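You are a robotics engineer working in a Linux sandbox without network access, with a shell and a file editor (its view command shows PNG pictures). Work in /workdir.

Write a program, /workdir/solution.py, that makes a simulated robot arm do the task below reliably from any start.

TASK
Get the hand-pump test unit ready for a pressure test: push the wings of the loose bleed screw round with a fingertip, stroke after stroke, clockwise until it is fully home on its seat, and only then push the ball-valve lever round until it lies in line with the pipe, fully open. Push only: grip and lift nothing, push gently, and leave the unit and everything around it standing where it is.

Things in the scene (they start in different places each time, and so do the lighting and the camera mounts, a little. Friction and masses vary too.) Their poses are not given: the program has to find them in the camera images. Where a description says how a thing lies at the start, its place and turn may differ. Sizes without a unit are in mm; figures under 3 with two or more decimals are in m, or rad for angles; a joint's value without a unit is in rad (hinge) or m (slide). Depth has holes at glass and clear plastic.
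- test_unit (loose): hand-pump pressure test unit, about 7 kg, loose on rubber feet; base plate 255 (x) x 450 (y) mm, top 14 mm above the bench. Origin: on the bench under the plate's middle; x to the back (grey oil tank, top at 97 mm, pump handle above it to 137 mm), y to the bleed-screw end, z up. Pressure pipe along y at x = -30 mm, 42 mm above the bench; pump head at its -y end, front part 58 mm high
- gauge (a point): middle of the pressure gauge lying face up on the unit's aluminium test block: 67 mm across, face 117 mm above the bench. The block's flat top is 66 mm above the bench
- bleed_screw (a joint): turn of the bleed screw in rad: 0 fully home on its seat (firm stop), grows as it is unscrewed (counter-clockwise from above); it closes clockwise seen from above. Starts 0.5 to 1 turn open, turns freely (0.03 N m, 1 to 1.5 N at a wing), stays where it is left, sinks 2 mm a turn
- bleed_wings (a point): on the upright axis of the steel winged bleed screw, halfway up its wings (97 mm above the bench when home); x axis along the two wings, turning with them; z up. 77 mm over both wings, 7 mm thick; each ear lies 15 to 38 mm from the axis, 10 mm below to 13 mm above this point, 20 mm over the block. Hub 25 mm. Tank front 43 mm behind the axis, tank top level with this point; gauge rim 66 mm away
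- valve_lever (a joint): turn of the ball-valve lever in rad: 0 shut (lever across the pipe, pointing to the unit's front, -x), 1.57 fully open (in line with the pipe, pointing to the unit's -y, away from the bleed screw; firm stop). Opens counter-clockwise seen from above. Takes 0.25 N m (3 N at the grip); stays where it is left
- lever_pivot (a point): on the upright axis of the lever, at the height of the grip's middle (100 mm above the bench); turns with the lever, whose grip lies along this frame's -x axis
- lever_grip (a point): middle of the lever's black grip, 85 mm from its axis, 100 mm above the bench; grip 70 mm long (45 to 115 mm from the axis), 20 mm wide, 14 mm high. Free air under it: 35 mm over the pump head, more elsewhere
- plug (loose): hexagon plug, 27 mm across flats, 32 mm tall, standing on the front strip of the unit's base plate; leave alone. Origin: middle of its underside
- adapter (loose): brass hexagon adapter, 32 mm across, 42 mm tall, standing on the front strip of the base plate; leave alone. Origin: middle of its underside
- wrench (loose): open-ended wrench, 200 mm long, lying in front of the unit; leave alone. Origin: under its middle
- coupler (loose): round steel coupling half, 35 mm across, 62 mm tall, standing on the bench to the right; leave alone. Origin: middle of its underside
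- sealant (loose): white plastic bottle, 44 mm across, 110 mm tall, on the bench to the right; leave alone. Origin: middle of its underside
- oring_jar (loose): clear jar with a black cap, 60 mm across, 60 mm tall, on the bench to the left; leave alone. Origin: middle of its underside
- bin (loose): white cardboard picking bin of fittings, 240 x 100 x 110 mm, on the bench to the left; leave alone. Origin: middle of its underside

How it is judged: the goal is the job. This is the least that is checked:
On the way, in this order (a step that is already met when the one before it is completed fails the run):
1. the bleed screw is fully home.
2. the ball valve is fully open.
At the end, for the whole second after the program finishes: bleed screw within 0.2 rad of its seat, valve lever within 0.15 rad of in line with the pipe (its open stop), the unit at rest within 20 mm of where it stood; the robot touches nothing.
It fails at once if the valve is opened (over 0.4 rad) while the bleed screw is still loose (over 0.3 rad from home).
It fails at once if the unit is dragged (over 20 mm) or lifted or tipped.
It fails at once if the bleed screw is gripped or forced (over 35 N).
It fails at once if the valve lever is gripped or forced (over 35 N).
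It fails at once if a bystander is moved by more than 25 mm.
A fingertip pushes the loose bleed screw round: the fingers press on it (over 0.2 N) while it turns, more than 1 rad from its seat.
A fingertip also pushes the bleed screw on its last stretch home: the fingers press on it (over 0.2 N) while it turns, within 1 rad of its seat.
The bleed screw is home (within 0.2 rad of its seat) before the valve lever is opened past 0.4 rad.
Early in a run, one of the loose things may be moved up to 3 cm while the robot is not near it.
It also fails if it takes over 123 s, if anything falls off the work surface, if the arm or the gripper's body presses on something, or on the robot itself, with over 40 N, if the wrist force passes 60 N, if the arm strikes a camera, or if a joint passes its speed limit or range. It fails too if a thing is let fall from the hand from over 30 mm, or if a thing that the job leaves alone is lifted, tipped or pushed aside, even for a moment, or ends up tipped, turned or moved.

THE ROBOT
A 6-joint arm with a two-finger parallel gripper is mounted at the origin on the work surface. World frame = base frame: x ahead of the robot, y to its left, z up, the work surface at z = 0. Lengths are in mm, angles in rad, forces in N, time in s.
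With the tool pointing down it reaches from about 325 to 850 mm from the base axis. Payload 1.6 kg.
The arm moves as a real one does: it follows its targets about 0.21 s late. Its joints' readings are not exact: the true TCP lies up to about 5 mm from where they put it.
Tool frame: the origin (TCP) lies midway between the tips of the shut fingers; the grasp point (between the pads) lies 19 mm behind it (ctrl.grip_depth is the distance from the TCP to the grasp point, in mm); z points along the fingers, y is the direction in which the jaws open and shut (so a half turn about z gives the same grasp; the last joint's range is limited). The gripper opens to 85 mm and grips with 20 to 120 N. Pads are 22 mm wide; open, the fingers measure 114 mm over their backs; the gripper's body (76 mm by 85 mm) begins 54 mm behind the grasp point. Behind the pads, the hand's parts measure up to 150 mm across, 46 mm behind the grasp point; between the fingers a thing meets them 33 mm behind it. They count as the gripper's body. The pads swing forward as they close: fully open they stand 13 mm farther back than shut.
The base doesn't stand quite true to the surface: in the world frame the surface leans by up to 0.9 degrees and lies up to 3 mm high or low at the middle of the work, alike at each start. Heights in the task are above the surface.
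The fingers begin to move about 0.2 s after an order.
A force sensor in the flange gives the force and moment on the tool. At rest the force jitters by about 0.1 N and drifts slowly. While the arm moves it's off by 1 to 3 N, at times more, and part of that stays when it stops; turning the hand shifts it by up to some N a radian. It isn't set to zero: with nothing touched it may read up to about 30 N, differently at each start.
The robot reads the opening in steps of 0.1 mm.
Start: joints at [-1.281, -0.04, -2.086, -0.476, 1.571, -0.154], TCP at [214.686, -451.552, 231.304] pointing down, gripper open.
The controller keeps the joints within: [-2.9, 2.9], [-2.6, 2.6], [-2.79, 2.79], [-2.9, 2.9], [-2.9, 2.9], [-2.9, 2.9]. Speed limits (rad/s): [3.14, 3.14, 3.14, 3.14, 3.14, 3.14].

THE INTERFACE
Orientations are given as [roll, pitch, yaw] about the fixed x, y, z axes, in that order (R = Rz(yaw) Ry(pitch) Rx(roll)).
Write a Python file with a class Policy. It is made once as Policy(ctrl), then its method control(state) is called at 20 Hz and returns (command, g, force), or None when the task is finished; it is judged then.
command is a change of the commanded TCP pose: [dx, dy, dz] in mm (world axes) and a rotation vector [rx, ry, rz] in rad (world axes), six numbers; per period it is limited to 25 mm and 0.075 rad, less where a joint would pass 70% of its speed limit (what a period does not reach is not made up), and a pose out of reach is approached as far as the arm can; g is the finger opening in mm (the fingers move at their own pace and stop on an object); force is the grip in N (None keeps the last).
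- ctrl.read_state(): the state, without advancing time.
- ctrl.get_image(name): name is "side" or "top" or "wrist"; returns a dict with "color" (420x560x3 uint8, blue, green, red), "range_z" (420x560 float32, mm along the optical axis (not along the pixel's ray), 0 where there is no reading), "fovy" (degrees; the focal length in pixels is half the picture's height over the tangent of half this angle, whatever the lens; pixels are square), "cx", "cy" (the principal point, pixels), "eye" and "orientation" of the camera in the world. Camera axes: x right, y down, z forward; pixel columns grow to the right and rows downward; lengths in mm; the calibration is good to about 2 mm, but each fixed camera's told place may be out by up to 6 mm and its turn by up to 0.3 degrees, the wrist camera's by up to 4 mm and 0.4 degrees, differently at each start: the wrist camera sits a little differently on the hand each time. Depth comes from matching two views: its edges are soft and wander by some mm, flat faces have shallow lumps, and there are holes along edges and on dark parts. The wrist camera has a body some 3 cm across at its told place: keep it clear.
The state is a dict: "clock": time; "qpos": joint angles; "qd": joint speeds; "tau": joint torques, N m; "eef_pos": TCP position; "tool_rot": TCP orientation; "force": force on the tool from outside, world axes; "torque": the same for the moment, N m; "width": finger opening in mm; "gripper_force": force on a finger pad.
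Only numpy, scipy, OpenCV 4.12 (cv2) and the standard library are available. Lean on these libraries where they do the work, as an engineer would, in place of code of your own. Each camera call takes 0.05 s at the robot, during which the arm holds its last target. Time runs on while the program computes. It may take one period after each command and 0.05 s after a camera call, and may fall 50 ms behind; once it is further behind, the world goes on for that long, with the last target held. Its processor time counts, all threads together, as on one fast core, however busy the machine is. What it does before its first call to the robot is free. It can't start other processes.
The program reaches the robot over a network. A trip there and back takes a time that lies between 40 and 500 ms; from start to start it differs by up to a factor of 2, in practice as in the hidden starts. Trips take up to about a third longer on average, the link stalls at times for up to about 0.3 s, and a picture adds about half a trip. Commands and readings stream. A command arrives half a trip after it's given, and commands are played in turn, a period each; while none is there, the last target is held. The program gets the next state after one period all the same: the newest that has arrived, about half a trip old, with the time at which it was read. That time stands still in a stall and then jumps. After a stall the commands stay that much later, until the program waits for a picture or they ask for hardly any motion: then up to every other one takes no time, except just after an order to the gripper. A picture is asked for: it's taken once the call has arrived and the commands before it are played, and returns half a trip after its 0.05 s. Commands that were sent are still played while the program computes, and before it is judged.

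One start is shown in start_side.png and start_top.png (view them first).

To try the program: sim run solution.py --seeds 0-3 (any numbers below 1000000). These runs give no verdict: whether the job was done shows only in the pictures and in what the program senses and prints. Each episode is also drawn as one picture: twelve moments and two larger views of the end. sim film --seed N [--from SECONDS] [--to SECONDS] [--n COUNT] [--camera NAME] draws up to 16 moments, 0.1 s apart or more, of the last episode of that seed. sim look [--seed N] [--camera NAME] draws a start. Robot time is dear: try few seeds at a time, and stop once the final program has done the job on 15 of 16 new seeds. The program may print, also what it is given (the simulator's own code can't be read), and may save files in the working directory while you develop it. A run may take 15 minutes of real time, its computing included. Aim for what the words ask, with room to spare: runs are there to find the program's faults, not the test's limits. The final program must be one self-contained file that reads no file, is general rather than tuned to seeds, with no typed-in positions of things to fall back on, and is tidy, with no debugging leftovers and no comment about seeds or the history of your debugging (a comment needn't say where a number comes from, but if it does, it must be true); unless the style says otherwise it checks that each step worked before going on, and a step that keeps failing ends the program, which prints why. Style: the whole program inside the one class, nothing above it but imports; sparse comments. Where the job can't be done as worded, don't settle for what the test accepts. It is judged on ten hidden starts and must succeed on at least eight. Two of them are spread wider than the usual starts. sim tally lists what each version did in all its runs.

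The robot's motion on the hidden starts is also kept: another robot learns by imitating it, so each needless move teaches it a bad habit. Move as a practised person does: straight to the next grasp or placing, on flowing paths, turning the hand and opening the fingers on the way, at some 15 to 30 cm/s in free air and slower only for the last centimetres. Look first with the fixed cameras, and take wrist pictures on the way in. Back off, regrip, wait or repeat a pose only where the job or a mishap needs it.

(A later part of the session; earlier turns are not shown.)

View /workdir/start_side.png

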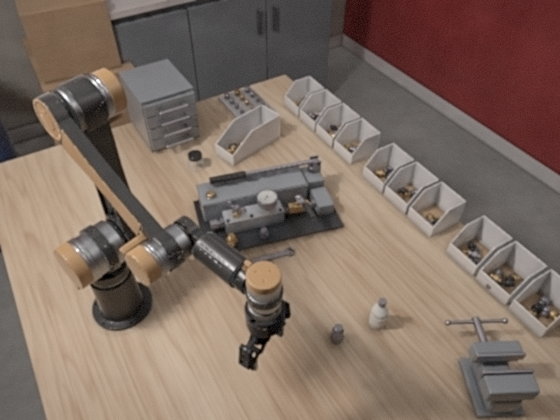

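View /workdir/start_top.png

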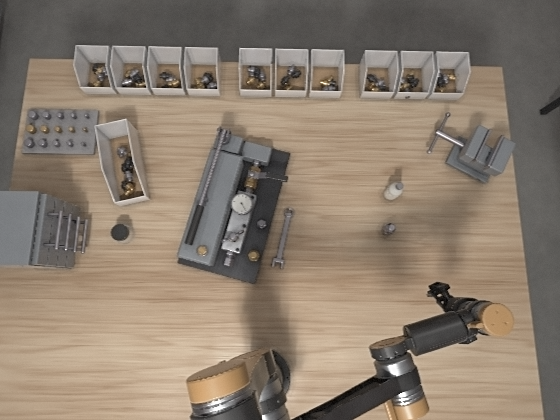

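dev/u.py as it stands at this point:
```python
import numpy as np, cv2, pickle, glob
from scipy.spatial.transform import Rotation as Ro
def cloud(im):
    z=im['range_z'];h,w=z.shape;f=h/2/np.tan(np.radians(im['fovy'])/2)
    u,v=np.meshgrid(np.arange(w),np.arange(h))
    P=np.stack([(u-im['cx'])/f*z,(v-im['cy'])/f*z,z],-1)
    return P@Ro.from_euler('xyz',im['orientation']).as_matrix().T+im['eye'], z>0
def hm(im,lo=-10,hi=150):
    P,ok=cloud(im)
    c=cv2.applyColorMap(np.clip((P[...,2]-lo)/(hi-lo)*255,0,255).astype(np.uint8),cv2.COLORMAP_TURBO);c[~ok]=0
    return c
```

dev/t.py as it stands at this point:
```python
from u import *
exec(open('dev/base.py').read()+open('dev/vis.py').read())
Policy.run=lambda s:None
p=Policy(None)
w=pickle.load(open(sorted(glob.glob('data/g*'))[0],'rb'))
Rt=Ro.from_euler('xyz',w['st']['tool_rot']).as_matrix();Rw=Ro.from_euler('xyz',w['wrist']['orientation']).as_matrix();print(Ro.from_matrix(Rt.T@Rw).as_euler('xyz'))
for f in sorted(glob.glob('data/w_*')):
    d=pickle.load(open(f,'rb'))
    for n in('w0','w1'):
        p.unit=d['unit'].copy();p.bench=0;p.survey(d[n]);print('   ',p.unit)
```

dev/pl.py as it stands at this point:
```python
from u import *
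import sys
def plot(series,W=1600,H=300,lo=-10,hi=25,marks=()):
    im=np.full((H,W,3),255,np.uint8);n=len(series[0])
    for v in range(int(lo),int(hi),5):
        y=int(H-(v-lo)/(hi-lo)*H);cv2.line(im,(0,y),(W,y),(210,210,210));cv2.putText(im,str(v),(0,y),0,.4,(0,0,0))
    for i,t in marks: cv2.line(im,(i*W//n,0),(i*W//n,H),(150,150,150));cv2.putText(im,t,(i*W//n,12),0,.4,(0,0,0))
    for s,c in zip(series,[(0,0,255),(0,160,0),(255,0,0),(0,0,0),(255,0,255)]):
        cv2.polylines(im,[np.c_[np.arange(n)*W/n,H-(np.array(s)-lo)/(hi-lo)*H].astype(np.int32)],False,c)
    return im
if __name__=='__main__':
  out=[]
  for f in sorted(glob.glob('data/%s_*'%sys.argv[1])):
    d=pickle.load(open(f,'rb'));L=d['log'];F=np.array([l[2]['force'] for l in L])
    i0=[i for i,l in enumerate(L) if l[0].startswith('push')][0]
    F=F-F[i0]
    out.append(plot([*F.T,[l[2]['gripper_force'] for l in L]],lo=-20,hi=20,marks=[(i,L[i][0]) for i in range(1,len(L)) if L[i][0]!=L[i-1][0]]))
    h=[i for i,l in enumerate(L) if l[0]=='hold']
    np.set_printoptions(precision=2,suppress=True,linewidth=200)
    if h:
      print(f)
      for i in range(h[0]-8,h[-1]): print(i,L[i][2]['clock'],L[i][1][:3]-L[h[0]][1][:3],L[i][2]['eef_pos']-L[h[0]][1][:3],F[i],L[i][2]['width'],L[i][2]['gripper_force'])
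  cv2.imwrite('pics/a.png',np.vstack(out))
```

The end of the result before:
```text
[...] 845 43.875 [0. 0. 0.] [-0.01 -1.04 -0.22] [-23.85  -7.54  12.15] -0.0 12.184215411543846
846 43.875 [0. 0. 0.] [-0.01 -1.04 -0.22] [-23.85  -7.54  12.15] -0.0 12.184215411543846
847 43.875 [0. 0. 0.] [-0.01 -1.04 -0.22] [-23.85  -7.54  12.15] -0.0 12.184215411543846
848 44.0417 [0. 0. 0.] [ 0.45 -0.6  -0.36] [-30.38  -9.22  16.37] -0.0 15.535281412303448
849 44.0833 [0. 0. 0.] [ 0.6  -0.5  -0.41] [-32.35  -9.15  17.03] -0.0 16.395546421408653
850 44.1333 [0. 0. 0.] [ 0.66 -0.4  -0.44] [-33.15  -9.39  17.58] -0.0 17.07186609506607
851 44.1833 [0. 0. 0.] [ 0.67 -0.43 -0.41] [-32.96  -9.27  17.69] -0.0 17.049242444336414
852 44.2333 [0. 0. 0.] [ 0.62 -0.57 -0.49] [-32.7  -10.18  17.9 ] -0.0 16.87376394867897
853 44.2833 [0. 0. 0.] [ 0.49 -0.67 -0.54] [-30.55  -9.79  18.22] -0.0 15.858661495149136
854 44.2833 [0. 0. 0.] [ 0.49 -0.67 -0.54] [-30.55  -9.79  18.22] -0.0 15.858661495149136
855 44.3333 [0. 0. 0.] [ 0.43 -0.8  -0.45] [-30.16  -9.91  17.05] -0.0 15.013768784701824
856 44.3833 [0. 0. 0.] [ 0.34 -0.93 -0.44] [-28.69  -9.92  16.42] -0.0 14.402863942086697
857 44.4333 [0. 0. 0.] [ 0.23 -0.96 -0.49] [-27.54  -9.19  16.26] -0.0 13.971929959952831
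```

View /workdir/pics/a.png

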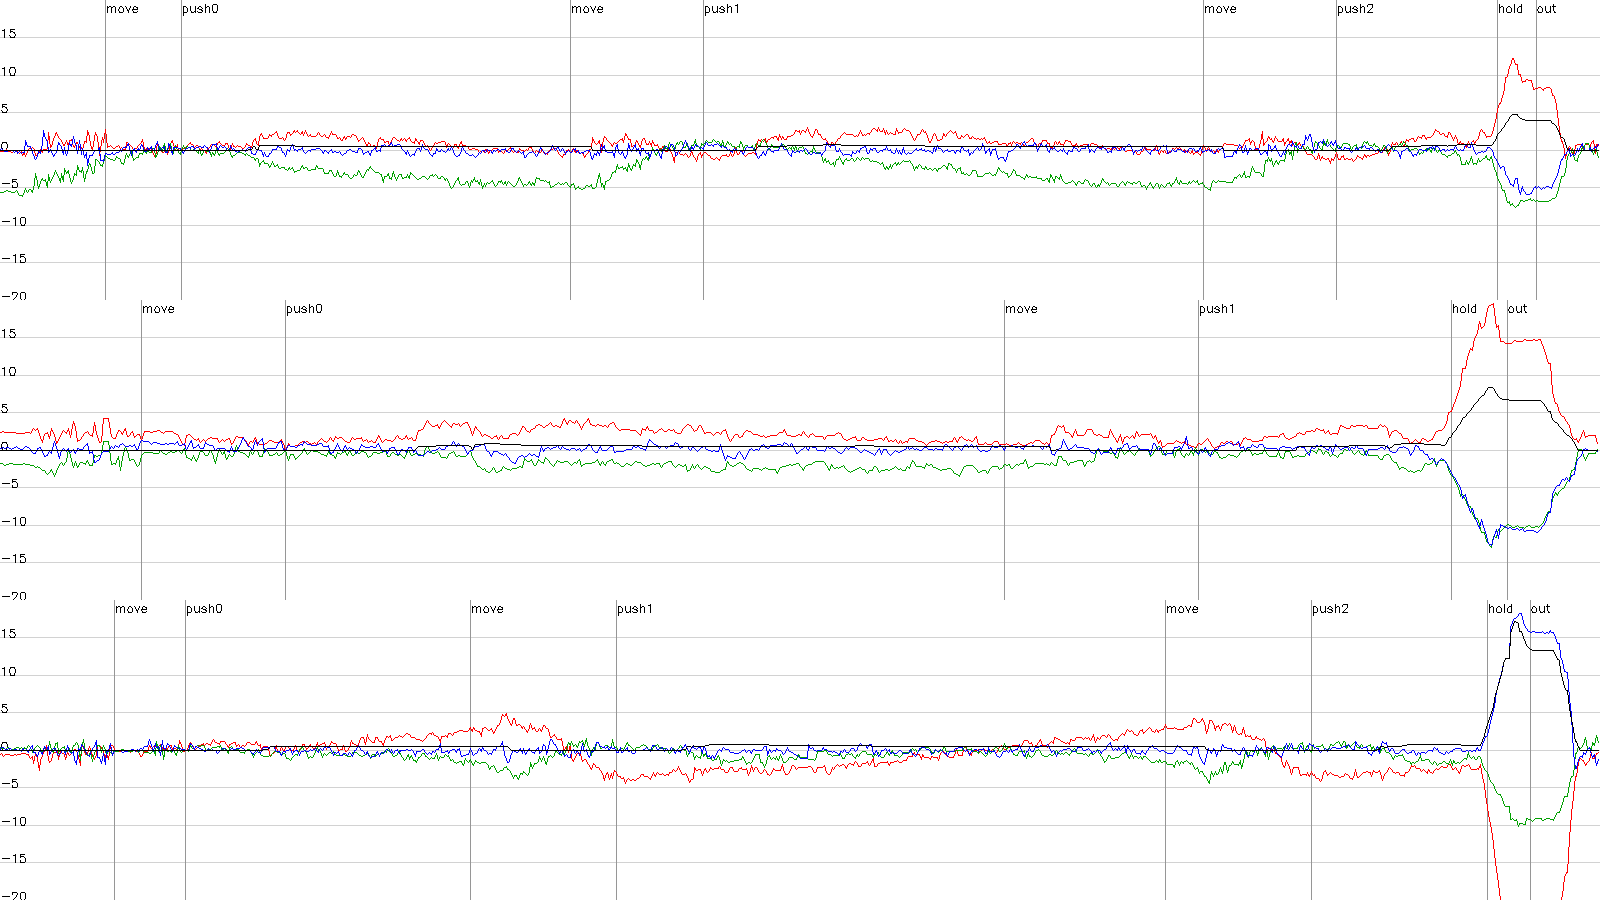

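```bash
cd /workdir; cat > solution.py <<'E'
import cv2
import numpy as np
from scipy.ndimage import gaussian_filter1d, map_coordinates
from scipy.optimize import least_squares
from scipy.spatial.transform import Rotation


class Policy:
    """Pushes the bleed screw home, then the valve lever open, with the back of one shut finger.

    Unit frame: the task's axes, with the origin on the bench under the gauge.
    A pose is (x, y, z, yaw) with the tool pointing down; a waypoint is (pose, speed towards it).
    """

    DT = 0.05
    TRIES = 3

    # The unit's shape, as boxes (x0, x1, y0, y1, top).
    BOXES = [(-97.5, 157.5, -230, 220, 14), (-15, 15, -165, 185, 52), (-30, 30, -48, 140, 66),
             (-43, 50, -220, -163, 58), (50, 140, -220, -152, 84), (43, 148, -152, 198, 97),
             (105, 127, -220, 155, 128)]
    GAUGE_RADIUS, GAUGE_TOP = 33.5, 117.0
    SCREW = np.array([0.0, 100.0])
    PIVOT = np.array([0.0, -105.0])

    # Where the TCP stands while it pushes: (along, across) the wing or the lever.
    AT_WING = np.array([27.0, 18.0])
    AT_LEVER = np.array([85.0, -25.0])
    PUSH_HEIGHT, CROSS_HEIGHT, VIEW_HEIGHT = 90.0, 126.0, 185.0

    # Wing and lever angles from the unit's x axis. The strokes keep clear of the tank.
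    STROKE_FROM, STROKE_TO = np.radians([265.0, 60.0])
    SEAT = np.pi  # the wings lie across the pipe when the screw is home
    LEAST_TURN = 2.4  # the screw starts at least half a turn open; this leaves a margin
    LEVER_SHUT, LEVER_OPEN = np.pi, 1.5 * np.pi

    FREE_SPEED, CREEP_SPEED, ACCELERATION, TURN_RATE = 280.0, 2.0, 600.0, 1.3

    def __init__(self, ctrl):
        cv2.setNumThreads(1)
        self.ctrl = ctrl
        self.state = None
        self.target = None
        self.unit = None
        self.bench = 0.0
        self.flip = 0.0
        self.forces = []
        self.job = self.run()

    def control(self, state):
        self.state = state
        self.forces = self.forces[-39:] + [state["force"]]
        pose = next(self.job, None)
        if pose is None:
            return None
        step = pose - self.target
        self.target = pose.copy()
        return [*step[:3], 0.0, 0.0, step[3]], 0.0, 20.0

    # ---- the job

    def run(self):
        self.target = np.r_[self.state["eef_pos"], self.state["tool_rot"][2]]
        for camera in ("top", "side", "top"):
            if self.find_unit(self.ctrl.get_image(camera)):
                break
        else:
            print("Stopped: the fixed cameras do not show the test unit.")
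            return
        # Of the two equal hand turns, take the one nearer the middle of the last joint's range.
        middle = self.target[3] + self.state["qpos"][5] + self.azimuth(self.unit) - self.azimuth(self.target)
        self.flip = np.pi * np.round((middle - self.unit[2]) / np.pi)

        for name, step in (("bleed screw", self.close_screw), ("valve lever", self.open_valve)):
            for attempt in range(self.TRIES):
                try:
                    yield from step(retry=attempt > 0)
                    break
                except RuntimeError as mishap:
                    print(f"{name}: {mishap}")
                    yield from self.back_out()
            else:
                print(f"Stopped: the {name} could not be brought to its stop.")
                return
        yield from self.follow([(self.lever_pose(self.LEVER_OPEN - 0.12), 60),
                                (self.lever_pose(self.LEVER_OPEN - 0.2, 140), 200)], guard=False)
        print("Done: bleed screw home, valve open.")

    def close_screw(self, retry):
        wing = yield from self.look()
        # The seat can only come where the wings lie across the pipe, once every half turn.
        least = -0.15 if retry else self.LEAST_TURN
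        to_go = (wing - self.SEAT - least) % np.pi + least
        wing = self.STROKE_FROM - (self.STROKE_FROM - wing) % np.pi
        route = self.drop_behind(wing)
        for _ in range(4):
            strokes = []
            while wing - to_go < self.STROKE_TO:
                route += self.wing_arc(wing, self.STROKE_TO)
                route.append((self.wing_pose(self.STROKE_TO + 0.08, self.CROSS_HEIGHT), 150))
                strokes.append(wing)
                to_go -= wing - self.STROKE_TO
                wing = self.STROKE_TO + np.pi
                route += self.drop_behind(wing)
            route += self.wing_arc(wing, self.SEAT + 0.11)
            watch = self.contact_watch(self.SCREW, self.AT_WING, self.STROKE_TO + 0.15, self.STROKE_FROM, 1.1)
            yield from self.follow(route, self.CREEP_SPEED, watch)
            if (yield from self.feel_for_stop(self.wing_pose, self.SEAT + 0.11, self.SEAT - 0.2, 1.5)):
                return
            wing, to_go, route = self.SEAT - 0.2, np.pi - 0.2, []
        raise RuntimeError("it turns on without reaching a seat")

    def open_valve(self, retry):
        start = self.LEVER_SHUT - 0.1
        if retry:
            yield from self.look()
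            route = [(self.lever_pose(start, 150), self.FREE_SPEED), (self.lever_pose(start), 80)]
        else:
            route = [(self.wing_pose(self.SEAT + 0.25), 100),
                     (self.pose([-75, 25], self.PUSH_HEIGHT, 0.15), 200), (self.lever_pose(start), 200)]
        slow = self.LEVER_OPEN - 0.06
        route += [(self.lever_pose(a), 45 if a < self.LEVER_SHUT + 0.2 else 80) for a in np.linspace(start, slow, 30)]
        watch = self.contact_watch(self.PIVOT, self.AT_LEVER, self.LEVER_OPEN - 0.6, self.LEVER_OPEN, 0.4)
        yield from self.follow(route, self.CREEP_SPEED, None if retry else watch)
        if not (yield from self.feel_for_stop(self.lever_pose, slow, self.LEVER_OPEN + 0.1, 3.0)):
            raise RuntimeError("no stop felt in line with the pipe")

    def look(self):
        """Takes a wrist picture over the screw, refines the unit's pose and returns the wing angle."""
        view = [-60 * np.cos(self.flip), 70]
        for _ in range(2):
            aimed = self.pose(view, self.VIEW_HEIGHT)
            yield from self.follow([(aimed, self.FREE_SPEED)], guard=False)
            for _ in range(5):
                yield self.target
            image = self.ctrl.get_image("wrist")
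            self.state = self.ctrl.read_state()
            reached = np.r_[self.state["eef_pos"], self.target[3]]
            if np.linalg.norm(reached - self.target) > 3:
                self.target = reached
            wing = self.survey(image)
            if wing is not None:
                return wing
        raise RuntimeError("the wrist camera does not show the gauge and the wings")

    def drop_behind(self, wing):
        return [(self.wing_pose(wing + 0.2, self.CROSS_HEIGHT), 200), (self.wing_pose(wing + 0.2), 90)]

    def wing_arc(self, start, end):
        return [(self.wing_pose(a), 50) for a in np.linspace(max(start, end), end, 30)]

    def feel_for_stop(self, pose_at, start, end, pad_limit):
        """Creeps along an arc, slowly enough for the link's delay; True once it meets a firm stop."""
        length = np.linalg.norm((pose_at(end) - pose_at(start))[:3])
        firm = 0
        for angle in np.linspace(start, end, int(length / (self.CREEP_SPEED * self.DT))):
            yield pose_at(angle)
            firm = firm + 1 if self.state["gripper_force"] > pad_limit or self.force_jump() > 8 else 0
            if firm == 2:
                return True
        return False

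    def contact_watch(self, axis, offset, low, high, slack):
        """A check that the finger does not travel more than `slack` rad of a stroke without contact."""
        since = None

        def watch():
            nonlocal since
            tcp = self.state["eef_pos"]
            arm = (tcp[:2] - self.unit[:2]) @ self.rotation(self.unit[2]) - axis
            angle = (self.azimuth(arm) - self.azimuth(offset)) % (2 * np.pi)
            pushing = (low < angle < high and tcp[2] < self.bench + self.PUSH_HEIGHT + 4
                       and abs(np.linalg.norm(arm) - np.linalg.norm(offset)) < 6)
            if not pushing or self.state["gripper_force"] > 0.15:
                since = None
            elif since is None:
                since = angle
            elif abs(angle - since) > slack:
                raise RuntimeError("the finger lost contact")
        return watch

    def back_out(self):
        """Eases off whatever the finger presses on, then lifts it clear."""
        push = self.state["force"] - np.median(self.forces, axis=0)
        eased = np.r_[self.state["eef_pos"] + push * min(0.4, 4 / (np.linalg.norm(push) + 1e-6)), self.target[3]]
        clear = np.r_[eased[:2], max(eased[2], self.bench + 150), eased[3]]
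        yield from self.follow([(eased, 200)], guard=False)
        yield from self.follow([(clear, 120)], guard=False)

    def force_jump(self):
        return np.linalg.norm(self.state["force"] - np.median(self.forces, axis=0))

    # ---- motion

    def pose(self, xy, height, turn=0.0):
        world = self.unit[:2] + self.rotation(self.unit[2]) @ xy
        return np.array([*world, self.bench + height, self.unit[2] + self.flip + turn])

    # The hand turns part of the way with what it pushes, so that only one finger ever touches.
    def wing_pose(self, angle, height=PUSH_HEIGHT):
        return self.pose(self.SCREW + self.rotation(angle) @ self.AT_WING, height, 0.4 * (angle - 2.9))

    def lever_pose(self, angle, height=PUSH_HEIGHT):
        turn = 0.25 + 0.45 * (angle - self.LEVER_SHUT)
        return self.pose(self.PIVOT + self.rotation(angle) @ self.AT_LEVER, height, turn)

    def follow(self, route, end_speed=0.0, watch=None, guard=True):
        for tick, pose in enumerate(self.plan(route, end_speed)):
            yield pose
            # For its first ticks the readings still show the end of the previous move.
            if guard and tick > 25 and (self.state["gripper_force"] > 6 or self.force_jump() > 15):
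                raise RuntimeError("the finger met something firm too early")
            if watch:
                watch()

    def plan(self, route, end_speed):
        """One pose per period along the route, with rounded corners and limited acceleration."""
        scale = np.array([1, 1, 1, 20.0])
        poses = np.array([self.target] + [pose for pose, _ in route]) * scale
        knots = np.r_[0, np.cumsum(np.linalg.norm(np.diff(poses, axis=0), axis=1) + 1e-6)]
        s = np.linspace(0, knots[-1], int(2 * knots[-1]) + 3)
        path = np.column_stack([np.interp(s, knots, column) for column in poses.T])
        pad = min(32, len(s) - 1)
        path = np.pad(path, ((pad, pad), (0, 0)), "reflect", reflect_type="odd")
        path = gaussian_filter1d(path, pad / 4, axis=0)[pad:-pad]

        steps = np.diff(path, axis=0)
        ds = np.linalg.norm(steps, axis=1) + 1e-9
        heading = steps / ds[:, None]
        bend = np.linalg.norm(np.diff(heading, axis=0), axis=1) / ds[1:] + 1e-9
        wanted = np.array([speed for _, speed in route], float)[np.searchsorted(knots, s[1:-1]) - 1]
        turning = self.TURN_RATE * scale[3] / (abs(heading[1:, 3]) + 1e-9)
        limit = np.r_[0, np.minimum.reduce([wanted, turning, np.sqrt(self.ACCELERATION / bend)]), end_speed] ** 2
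        gain = 2 * self.ACCELERATION * np.r_[0, np.cumsum(ds)]
        speeding_up = np.minimum.accumulate(limit - gain) + gain
        braking = np.minimum.accumulate((limit + gain)[::-1])[::-1] - gain
        speed = np.sqrt(np.maximum(np.minimum(speeding_up, braking), 1e-6))
        time = np.r_[0, np.cumsum(2 * ds / (speed[1:] + speed[:-1]))]
        ticks = np.linspace(0, time[-1], int(time[-1] / self.DT) + 2)[1:]
        return np.column_stack([np.interp(ticks, time, column) for column in path.T]) / scale

    # ---- vision

    def find_unit(self, image):
        """Searches a fixed camera's height map for the unit's shape at every place and turn."""
        points = self.cloud(image)
        x, y, z = points.T
        points = points[(x > 100) & (x < 1050) & (abs(y) < 600) & (z > -50)]
        low = points[points[:, 2] < 40][::7]
        if len(low) < 500:
            return False
        design = np.c_[low[:, :2], np.ones(len(low))]
        flat = np.ones(len(low), bool)
        for band in (15, 8, 5, 4, 4):
            plane = np.linalg.lstsq(design[flat], low[flat, 2], rcond=None)[0]
            flat = abs(design @ plane - low[:, 2]) < band
        height = points[:, 2] - points[:, :2] @ plane[:2] - plane[2]

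        cell, corner, half = 8.0, np.array([-100.0, -800.0]), 37
        grid = np.full((170, 200), -1, np.float32)
        cells = np.round((points[:, :2] - corner) / cell).astype(int)
        np.maximum.at(grid, tuple(cells.T), np.clip(height, 0, 160).astype(np.float32))
        seen = (grid >= 0).astype(np.float32)
        grid *= seen
        energy = grid ** 2 + (1 - seen) * 1500
        offsets = (np.moveaxis(np.indices((2 * half + 1,) * 2), 0, -1) - half) * cell
        candidates = []
        for yaw in np.radians(np.arange(-180, 180, 5)):
            x, y = np.moveaxis(offsets @ self.rotation(yaw), -1, 0)
            shape = self.shape(x, y)
            window = ((x > -120) & (x < 180) & (abs(y) < 245)).astype(np.float32)
            cost = sum(cv2.matchTemplate(a, b, cv2.TM_CCORR)
                       for a, b in ((energy, window), (grid, -2 * shape), (seen, shape ** 2))) / window.sum()
            best = np.unravel_index(cost.argmin(), cost.shape)
            candidates.append((cost[best], *(corner + (np.array(best) + half) * cell), yaw))
        self.unit, matched = self.fit_unit(points[:, :2], height, np.array(min(candidates)[1:]), (6, 3))
        return matched > 0.5

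    def fit_unit(self, xy, height, pose, blurs):
        """Refines the unit's (x, y, yaw); also returns the share of points that match its shape."""
        sharp = self.shape(*np.meshgrid(np.arange(-150, 200, 2.0), np.arange(-280, 280, 2.0), indexing="ij"))
        x, y = ((xy - pose[:2]) @ self.rotation(pose[2])).T
        near = np.flatnonzero((x > -50) & (x < 175) & (abs(y) < 240))
        if len(near) < 500:
            return pose, 0.0
        near = near[::1 + len(near) // 6000]
        xy, height = xy[near], height[near]

        def misfit(p, soft):
            cells = ((xy - p[:2]) @ self.rotation(p[2]) + [150, 280]) / 2
            return map_coordinates(soft, cells.T, order=1, mode="nearest") - height

        for blur in blurs:
            fit = least_squares(misfit, pose, args=(cv2.GaussianBlur(sharp, None, blur / 2),),
                                loss="cauchy", f_scale=10, x_scale=[1, 1, 0.005], max_nfev=15)
            pose = fit.x
        return pose, np.mean(abs(fit.fun) < 10)

    def survey(self, image):
        """Locates gauge and screw in a wrist picture; returns the wing angle, or None if they are unclear."""
        points = self.wrist_cloud(image)
        pose, matched = self.fit_unit(points[:, :2], points[:, 2] - self.bench, self.unit, (16, 5, 1.5))
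        if matched < 0.5:
            return None
        self.unit = pose
        xy = (points[:, :2] - pose[:2]) @ self.rotation(pose[2])
        from_gauge = np.linalg.norm(xy, axis=1)
        if np.sum(from_gauge < 25) < 300:
            return None
        bench = np.median(points[from_gauge < 25, 2]) - self.GAUGE_TOP
        height = points[:, 2] - bench
        face = xy[(from_gauge < 42) & (abs(height - self.GAUGE_TOP) < 4)]
        wings = xy[(np.linalg.norm(xy - self.SCREW, axis=1) < 44) & (height > 101.5) & (height < 118)]
        if abs(bench) > 15 or len(face) < 300 or len(wings) < 200:
            return None

        gauge, diameters, _ = cv2.fitEllipse(cv2.convexHull(face.astype(np.float32)))
        direction = np.linalg.eigh(np.cov(wings.T))[1][:, 1]
        tips = np.percentile((wings - wings.mean(0)) @ direction, [1, 99])
        shift = wings.mean(0) + direction * tips.mean() - self.SCREW
        if (abs(np.array(diameters) - 2 * self.GAUGE_RADIUS).max() > 7 or not 62 < np.ptp(tips) < 82
                or np.linalg.norm(shift - gauge) > 5):
            return None
        self.unit[:2] += self.rotation(pose[2]) @ (shift + gauge) / 2
        self.bench = bench
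        return self.azimuth(direction)

    def wrist_cloud(self, image):
        """The scene's points, corrected for the camera's seating by where it sees the shut pads."""
        points = self.cloud(image)
        tool = Rotation.from_euler("xyz", self.state["tool_rot"]).as_matrix()
        local = (points - self.state["eef_pos"]) @ tool
        pads = local[(abs(local[:, 2] + 20) < 8) & (abs(local[:, 1]) < 20) & (local[:, 0] > 0)]
        error = np.zeros(3)
        if len(pads) > 100:
            side = pads[pads[:, 0] > np.percentile(pads[:, 0], 85) - 1.5]
            error[:2] = np.median(side[:, 0]) - 11, np.percentile(side[:, 1], [5, 95]).mean()
        return points[local[:, 2] > 20] - tool @ np.clip(error, -5, 5)

    def shape(self, x, y):
        height = np.zeros(x.shape, np.float32)
        for x0, x1, y0, y1, top in self.BOXES:
            height[(x > x0) & (x < x1) & (y > y0) & (y < y1)] = top
        height[np.hypot(x, y) < self.GAUGE_RADIUS] = self.GAUGE_TOP
        return height

    @staticmethod
    def cloud(image):
        depth = image["range_z"]
        focal = depth.shape[0] / 2 / np.tan(np.radians(image["fovy"]) / 2)
        v, u = np.nonzero(depth > 0)
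        rays = np.c_[(u - image["cx"]) / focal, (v - image["cy"]) / focal, np.ones(len(u))]
        return Rotation.from_euler("xyz", image["orientation"]).apply(rays * depth[v, u, None]) + image["eye"]

    @staticmethod
    def rotation(angle):
        return np.array([[np.cos(angle), -np.sin(angle)], [np.sin(angle), np.cos(angle)]])

    @staticmethod
    def azimuth(vector):
        return np.arctan2(vector[1], vector[0])
E
cat > dev/dbg_tail.py <<'E'

import pickle
Base=Policy
class Policy(Base):
    def __init__(s,ctrl):
        s.log=[];s.d={'ims':[]};s.tag=''
        class C:
            def read_state(_): return ctrl.read_state()
            def get_image(_,n):
                im=ctrl.get_image(n);s.d['ims'].append((n,im,ctrl.read_state()));return im
        super().__init__(C())
    def control(s,st):
        r=super().control(st)
        s.log.append((s.tag,s.target.copy(),dict(st)))
        if r is None:
            s.d['log']=s.log
            pickle.dump(s.d,open('/workdir/data/r_%d.pkl'%int(s.d['ims'][0][1]['eye'][0]*100),'wb'))
        return r
    def survey(s,im):
        u=s.unit.copy();w=super().survey(im)
        print('survey t=%.1f'%s.state['clock'],'wing',None if w is None else round(np.degrees(w)%180,1),'unit',s.unit[:2].round(),round(np.degrees(s.unit[2])),'moved',(s.unit-u).round(3),'bench %.1f'%s.bench,'flip',round(s.flip))
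        s.d.setdefault('unit',s.unit.copy());s.d.setdefault('bench',s.bench);s.tag='push'
        return w
    def feel_for_stop(s,f,a,b,l):
        s.tag='creep';r=yield from super().feel_for_stop(f,a,b,l);s.tag='push'
        A=np.linspace(a+(a-b),b,400);i=np.argmin([np.linalg.norm(f(x)[:2]-s.state['eef_pos'][:2]) for x in A])
        print('  stop',r,'t=%.1f'%s.state['clock'],'angle %.1f'%np.degrees(A[i]),'pad %.1f'%s.state['gripper_force'])
        return r
    def run(s):
        yield from super().run()
        print('  end t=%.1f'%s.state['clock'],'max pad %.1f'%max(l[2]['gripper_force'] for l in s.log[60:]),'q6',np.abs([l[2]['qpos'][5] for l in s.log]).max().round(2))
        if CHECK:
            s.tag='check'
            yield from s.follow([(s.pose([-60*np.cos(s.flip),-160],185),200)],guard=False)
            for _ in range(6): yield s.target
            im=s.ctrl.get_image('wrist');s.state=s.ctrl.read_state();P=s.wrist_cloud(im)
            U=(P[:,:2]-s.unit[:2])@s.rotation(s.unit[2])-s.PIVOT;h=P[:,2]-s.bench
            g=U[(U[:,0]<35)&(U[:,1]<15)&(np.hypot(*U.T)<120)&(np.hypot(*U.T)>50)&(abs(h-107)<4)]
            e=np.linalg.eigh(np.cov(g.T))[1][:,1]
            print('  lever dir %.1f'%(np.degrees(s.azimuth(e))%180),'centroid',g.mean(0).round(1))
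            yield from s.look()
E
mk(){ (cat solution.py dev/dbg_tail.py; echo "CHECK=$1") > dev/dbg.py; }; mk True
cat > dev/t.py <<'E'
from u import *
import sys,time;sys.path.insert(0,'.')
from solution import Policy
p=Policy(None)
for f in sorted(glob.glob('data/g*')):
    d=pickle.load(open(f,'rb'))
    for n in('top','side'): print(n,p.find_unit(d[n]),p.unit.round(2),end=' ')
    print()
rng=np.random.default_rng(0)
for f in sorted(glob.glob('data/p_*')+glob.glob('data/w_*')):
    d=pickle.load(open(f,'rb'));im=d['w0']
    T=Ro.from_euler('xyz',im['orientation'])*Ro.from_euler('xyz',[-.26565,0,np.pi/2]).inv()
    p.state={'tool_rot':T.as_euler('xyz'),'eef_pos':im['eye']-T.apply([67.43,-16.2,-141.6])}
    R=[];t=time.time()
    for a in np.arange(0,6.28,.5):
        p.unit=d['unit']+[38*np.cos(a),38*np.sin(a),rng.normal()*.08];p.bench=0
        w=p.survey(im);R.append(np.r_[p.unit,np.nan if w is None else w%np.pi])
    print(f,np.ptp(R,axis=0).round(3),np.isnan(R).sum(),(time.time()-t)/13)
E
python3 dev/t.py
```

```text
top True [568.95 -58.04   1.49] side True [572.28 -59.37   1.5 ] 
top True [ 6.8208e+02 -9.2200e+00  2.8000e-01] side True [ 6.815e+02 -2.736e+01  2.900e-01] 
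top True [ 5.4632e+02 -8.0000e-02  3.6000e-01] side True [5.4003e+02 4.9000e-01 3.8000e-01] 
top True [591.31  34.28  -1.38] side True [581.52  40.21  -1.39] 
top True [612.02 -55.48   0.85] side True [613.27 -51.54   0.89] 
top True [550.56  13.36   1.7 ] side True [546.11   8.42   1.7 ] 
data/p_25672.pkl [8.7550e+00 2.6411e+01 4.0000e-03        nan] 5 0.19370829142056978
data/p_26818.pkl [6.707e+00 1.463e+01 5.000e-03       nan] 1 0.18951931366553673
data/p_27409.pkl [35.618 34.371  0.4      nan] 4 0.160123898432805
data/w_25672.pkl [9.2870e+00 2.7596e+01 6.0000e-03        nan] 4 0.1798232885507437
data/w_26818.pkl [7.0800e+00 1.5781e+01 6.0000e-03        nan] 2 0.15876714999859148
data/w_27409.pkl [35.618 34.77   0.251    nan] 3 0.1675866933969351
data/w_28122.pkl [0.023 0.303 0.006 0.006] 0 0.1734630511357234
```

```bash
cd /workdir; python3 - <<'E'
s=open('solution.py').read()
s=s.replace('''        pose, matched = self.fit_unit(points[:, :2], points[:, 2] - self.bench, self.unit, (16, 5, 1.5))
''','''        if len(points) < 5000:
            return None
        pose, matched = self.fit_unit(points[:, :2], points[:, 2] - self.bench, self.search_nearby(points), (4, 1.5))
''')
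s=s.replace('''    def wrist_cloud(''','''    def search_nearby(self, points):
        """The best coarse pose close to the known one: the unit may have been moved since."""
        sample = points[::len(points) // 1200]
        sample = sample[sample[:, 2] > self.bench + 35]
        shifts = np.mgrid[-48:49:6, -48:49:6].reshape(2, -1).T
        candidates = []
        for yaw in self.unit[2] + np.array([-0.1, 0.0, 0.1]):
            local = (sample[:, :2] - self.unit[:2] - shifts[:, None]) @ self.rotation(yaw)
            misfit = abs(self.shape(local[..., 0], local[..., 1]) + self.bench - sample[:, 2])
            cost = np.minimum(misfit, 25).sum(axis=1)
            candidates.append((cost.min(), *(self.unit[:2] + shifts[cost.argmin()]), yaw))
        return np.array(min(candidates)[1:])

    def wrist_cloud(''')
open('solution.py','w').write(s)
E
cat > dev/mk.sh <<'E'
(cat solution.py dev/dbg_tail.py; echo "CHECK=$1") > dev/dbg.py
E
sh dev/mk.sh True; python3 dev/t.py | tail -7;  sim run dev/dbg.py --seeds 0-2
```

```text
data/p_25672.pkl [0.134 0.038 0.003 0.003] 0 0.13181332441476676
data/p_26818.pkl [0.146 0.062 0.003 0.003] 0 0.12763364498431867
data/p_27409.pkl [0.02  0.093 0.002 0.002] 0 0.14572886320260856
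data/w_25672.pkl [0.106 0.04  0.002 0.002] 0 0.13414652530963606
data/w_26818.pkl [0.135 0.051 0.003 0.003] 0 0.1231539249420166
data/w_27409.pkl [0.025 0.117 0.002 0.002] 0 0.13086568392240083
data/w_28122.pkl [0.018 0.236 0.005 0.005] 0 0.14958924513596755
seed 0: ran (27.2 s, 0.31 s of it while the program computed)
  peaks (forces smoothed over 0.04 s; joint_speed as a share of its limit): {'wrist_N': 12.8, 'joint_speed': 0.42}
  printed:
    survey t=4.7 wing 119.0 unit [589.  33.] -78 moved [-2.692 -1.45   0.015] bench -0.3 flip 0
      stop True t=14.5 angle 186.5 pad 2.0
      stop True t=20.2 angle 268.1 pad 3.3
    Done: bleed screw home, valve open.
      end t=20.9 max pad 5.6 q6 2.06
      lever dir 90.5 centroid [ -3.6 -81.6]
    survey t=25.5 wing 0.0 unit [590.  32.] -78 moved [ 1.72  -0.436  0.002] bench -0.3 flip 0
seed 1: ran (31.22 s, 0.34 s of it while the program computed)
  peaks (forces smoothed over 0.04 s; joint_speed as a share of its limit): {'wrist_N': 21.2, 'joint_speed': 0.44}
  printed:
    survey t=4.0 wing 170.5 unit [686. -20.] 16 moved [ 3.5300e+00 -1.0319e+01  5.0000e-03] bench -0.0 flip 0
      stop False t=14.1 angle 171.7 pad 0.6
      stop True t=20.9 angle 179.6 pad 1.7
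      stop True t=25.2 angle 266.5 pad 4.9
    Done: bleed screw home, valve open.
      end t=26.0 max pad 8.2 q6 1.61
      lever dir 90.7 centroid [ -6.4 -80. ]
    survey t=29.7 wing 179.6 unit [684. -19.] 16 moved [-1.851  0.267  0.002] bench -0.0 flip 0
seed 2: ran (24.42 s, 0.36 s of it while the program computed)
  peaks (forces smoothed over 0.04 s; joint_speed as a share of its limit): {'wrist_N': 36.3, 'joint_speed': 0.44}
  printed:
    survey t=4.5 wing 31.1 unit [544.  -2.] 21 moved [-2.545 -2.036  0.01 ] bench -0.9 flip 0
      stop True t=13.2 angle 179.8 pad 1.8
      stop True t=17.7 angle 265.4 pad 5.3
    Done: bleed screw home, valve open.
      end t=18.4 max pad 11.8 q6 1.74
      lever dir 90.0 centroid [ -8.8 -79.8]
    survey t=22.7 wing 179.8 unit [541.  -1.] 21 moved [-3.009  0.972  0.   ] bench -0.9 flip 0
seed 0 drawn, picture: /workdir/pics/film_16_0.png
seed 1 drawn, picture: /workdir/pics/film_16_1.png
seed 2 drawn, picture: /workdir/pics/film_16_2.png
3 run
```

```bash
cd /workdir; cat > dev/tr.py <<'E'
from pl import *
sys.path.insert(0,'.')
from solution import Policy
p=Policy(None);out=[]
np.set_printoptions(precision=2,suppress=True,linewidth=200)
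import os
for f in sorted(glob.glob('data/r_*'),key=os.path.getmtime)[-int(sys.argv[1]):]:
    d=pickle.load(open(f,'rb'));L=[l for l in d['log'] if l[0]!='check']
    n=[i for i,l in enumerate(d['log']) if l[0]=='check'];L=d['log'][:n[0]] if n else d['log']
    F=np.array([l[2]['force'] for l in L]);i0=[i for i,l in enumerate(L) if l[0]=='push'][0];F=F-F[i0]
    G=np.array([l[2]['gripper_force'] for l in L]);E=np.array([l[2]['eef_pos'] for l in L]);C=np.array([l[1] for l in L])
    V=np.r_[0,np.linalg.norm(np.diff(C[:,:3],axis=0),axis=1)*20]
    out.append(plot([*F.T,G*2,V/10],lo=-15,hi=30,marks=[(i,L[i][0]) for i in range(1,len(L)) if L[i][0]!=L[i-1][0]]))
    u=d['unit'];U=(E[:,:2]-u[:2])@p.rotation(u[2]);UC=(C[:,:2]-u[:2])@p.rotation(u[2])
    im,st=d['ims'][1][1:]
    T=Ro.from_euler('xyz',im['orientation'])*Ro.from_euler('xyz',[-.26565,0,np.pi/2]).inv()
    print(f,'settle',im['eye']-T.apply([67.43,-16.2,-141.6])-st['eef_pos'],st['eef_pos']-C[i0-1,:3])
    for ax,off,lim,m in((p.SCREW,p.AT_WING,1.1,U[:,1]>50),(p.PIVOT,p.AT_LEVER,2.6,U[:,1]<-175)):
        i=np.flatnonzero(m&(G>lim)&(np.arange(len(G))>i0)&(abs(np.arctan2(*(U-ax).T[::-1])%6.283-p.azimuth(off)-(np.pi if lim<2 else 4.71))<.2))
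        if len(i):
            i=i[0];print('  onset',(U-ax)[i],np.degrees((np.arctan2(*(U-ax)[i][::-1])-p.azimuth(off))%(2*np.pi)).round(1),'pad',G[i-4:i+30:2],'z',(E[i,2]-d['bench']).round(1))
cv2.imwrite('pics/a.png',np.vstack(out))
E
python3 dev/tr.py 3
```

View /workdir/pics/a.png

View /workdir/pics/film_16_0.png

```text
data/r_26818.pkl settle [-1.94 -1.85  0.29] [ 0.47 -0.39  0.49]
  onset [-26.78 -18.01] 180.2 pad [0.69 0.86 1.16 1.82 2.19 2.47 2.71 2.95 3.15 3.37 3.53 3.59 0.2  0.   0.   0.   0.  ] z 90.7
  onset [-31.91 -82.56] 265.3 pad [ 1.49  1.41  3.57  6.9   8.22  9.47 10.23 10.3  11.08 11.81] z 89.6
data/r_27409.pkl settle [-1.86 -0.88  0.45] [ 0.25 -0.38  0.78]
  onset [-23.72 -20.37] 187.0 pad [0.8  0.76 1.3  2.04 2.56 3.01 3.35 3.81 4.35 4.83 5.41 5.56 3.64 0.   0.   0.   0.  ] z 90.2
  onset [-27.66 -83.45] 268.1 pad [1.7  2.17 2.67 2.98 3.25 3.51 3.8  3.92 4.23 4.54 5.11 5.3 ] z 90.5
data/r_25672.pkl settle [-1.35 -0.81  0.32] [ 0.18 -0.55  0.67]
  onset [-26.86 -17.9 ] 180.0 pad [0.73 0.92 1.15 1.55 1.88 2.03 2.24 2.55 2.65 2.54 0.07 0.   0.   0.   0.   0.   0.  ] z 90.7
  onset [-30.41 -83.13] 266.3 pad [1.35 1.34 3.1  5.73 6.52 7.12 7.75 8.17 8.17 2.83] z 89.7
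```

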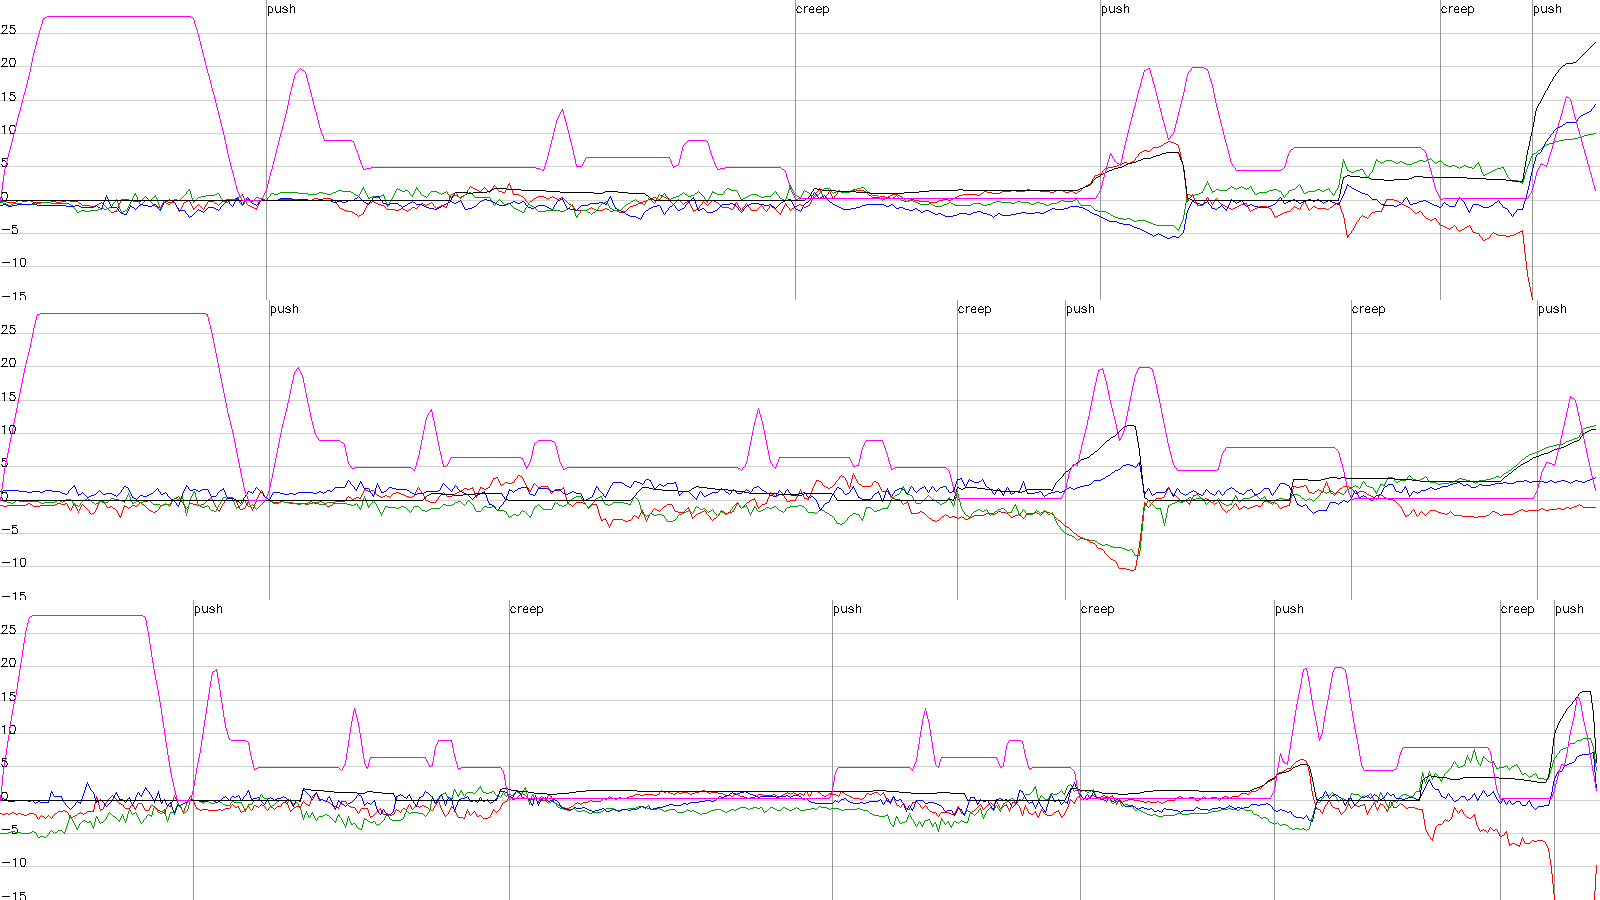

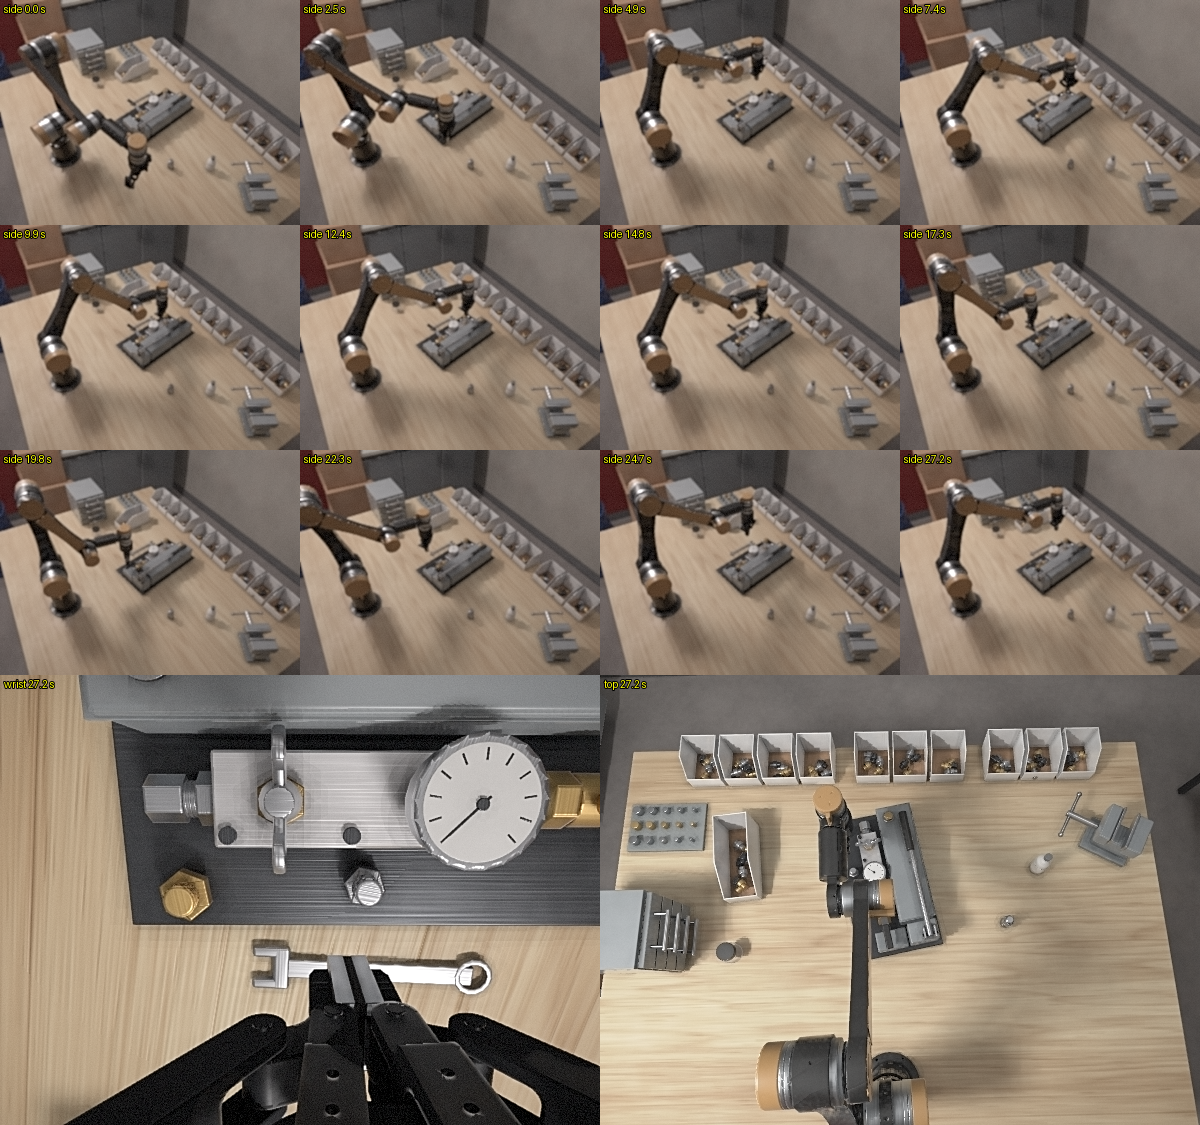

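```bash
cd /workdir; python3 - <<'E'
s=open('solution.py').read()
s=s.replace('''        tool = Rotation.from_euler("xyz", self.state["tool_rot"]).as_matrix()
        local = (points - self.state["eef_pos"]) @ tool
''','''        camera = Rotation.from_euler("xyz", image["orientation"])
        tool = (camera * Rotation.from_euler("xyz", self.CAMERA_TURN).inv()).as_matrix()
        local = (points - image["eye"]) @ tool + self.CAMERA_PLACE
''')
s=s.replace('''    # The unit's shape,''','''    # The wrist camera's told mount, in the tool frame.
    CAMERA_PLACE, CAMERA_TURN = (67.4, -16.2, -141.6), (-0.2656, 0.0, np.pi / 2)

    # The unit's shape,''')
open('solution.py','w').write(s)
E
cat > dev/c.py <<'E'
from u import *
import sys;sys.path.insert(0,'.')
from solution import Policy
p=Policy(None)
np.set_printoptions(precision=1,suppress=True,linewidth=200)
for f in sorted(glob.glob('data/p_*')+glob.glob('data/r_*')):
    d=pickle.load(open(f,'rb'));im=d['w0'] if 'w0' in d else d['ims'][1][1]
    p.unit=d['unit'].copy();p.bench=0;w=p.survey(im)%np.pi;u=p.unit
    L=d['log'];G=np.array([l[2]['gripper_force'] for l in L]);E=np.array([l[2]['eef_pos'] for l in L]);Y=np.array([l[2]['tool_rot'][2] for l in L])-u[2]
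    U=(E[:,:2]-u[:2])@p.rotation(u[2])
    def rep(n,i,ax,a):
        print('  ',n,'along/across',(U[i]-ax)@p.rotation(a),'mis %.0f'%np.degrees((Y[i]-a+np.pi/2)%np.pi-np.pi/2),'pad',G[i].round(2))
    print(f,u,np.degrees(u[2]).round(2))
    low=E[:,2]<100
    i=np.flatnonzero(low&(G>.15))[0];th=p.azimuth(U[i]-p.SCREW);a=w+np.pi*np.round((th-.6-w)/np.pi)
    rep('first-',i-1,p.SCREW,a);rep('first',i,p.SCREW,a)
    i=np.flatnonzero(low&(G>1.2))[0];rep('seat',i,p.SCREW,np.pi)
    k=np.flatnonzero(low&(G>2.2)&(U[:,1]<-180))
    if len(k): rep('lever',k[0],p.PIVOT,1.5*np.pi)
    k=np.flatnonzero(low&(G>.3)&(U[:,1]<-50))
    if len(k): rep('lever0',k[0],p.PIVOT,np.pi)
E
python3 dev/c.py
```

```text
data/p_25672.pkl [684.5 -20.6   0.3] 16.36
   first- along/across [24.6 18.8] mis 23 pad 0.06
   first along/across [24.7 18.6] mis 22 pad 0.46
   seat along/across [24.9 17.7] mis 16 pad 1.57
data/p_26818.pkl [541.8  -4.6   0.4] 20.96
   first- along/across [26.2 16.8] mis -1 pad 0.01
   first along/across [26.3 16.7] mis -1 pad 0.44
   seat along/across [24.8 17.1] mis 16 pad 1.47
data/p_27409.pkl [586.4  31.4  -1.4] -77.93
   first- along/across [24.6 17.7] mis 50 pad 0.0
   first along/across [24.8 17.5] mis 49 pad 0.35
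   seat along/across [23.5 18.5] mis 19 pad 1.24
data/r_25672.pkl [684.3 -20.4   0.3] 16.22
   first- along/across [24.6 18.5] mis 11 pad 0.0
   first along/across [25.6 17.7] mis 9 pad 0.87
   seat along/across [25.4 17.4] mis 5 pad 1.38
   lever along/across [ 82.6 -29.2] mis -37 pad 3.1
   lever0 along/across [ 84. -20.] mis 16 pad 1.48
data/r_26818.pkl [541.9  -4.    0.4] 21.01
   first- along/across [23.7 19. ] mis -13 pad 0.0
   first along/across [24.7 17.6] mis -15 pad 0.58
   seat along/across [24.5 16.8] mis 5 pad 1.63
   lever along/across [ 81.5 -29.4] mis -37 pad 3.57
   lever0 along/across [ 82.3 -23.5] mis 15 pad 1.71
data/r_27409.pkl [586.8  31.9  -1.4] -78.12
   first- along/across [28.8 19.9] mis 43 pad 0.0
   first along/across [30.1 17.9] mis 41 pad 0.29
   seat along/across [24.3 18.4] mis 8 pad 1.3
   lever along/across [ 81.5 -28.1] mis -36 pad 2.4
   lever0 along/across [ 87.3 -17.7] mis 17 pad 1.55
```

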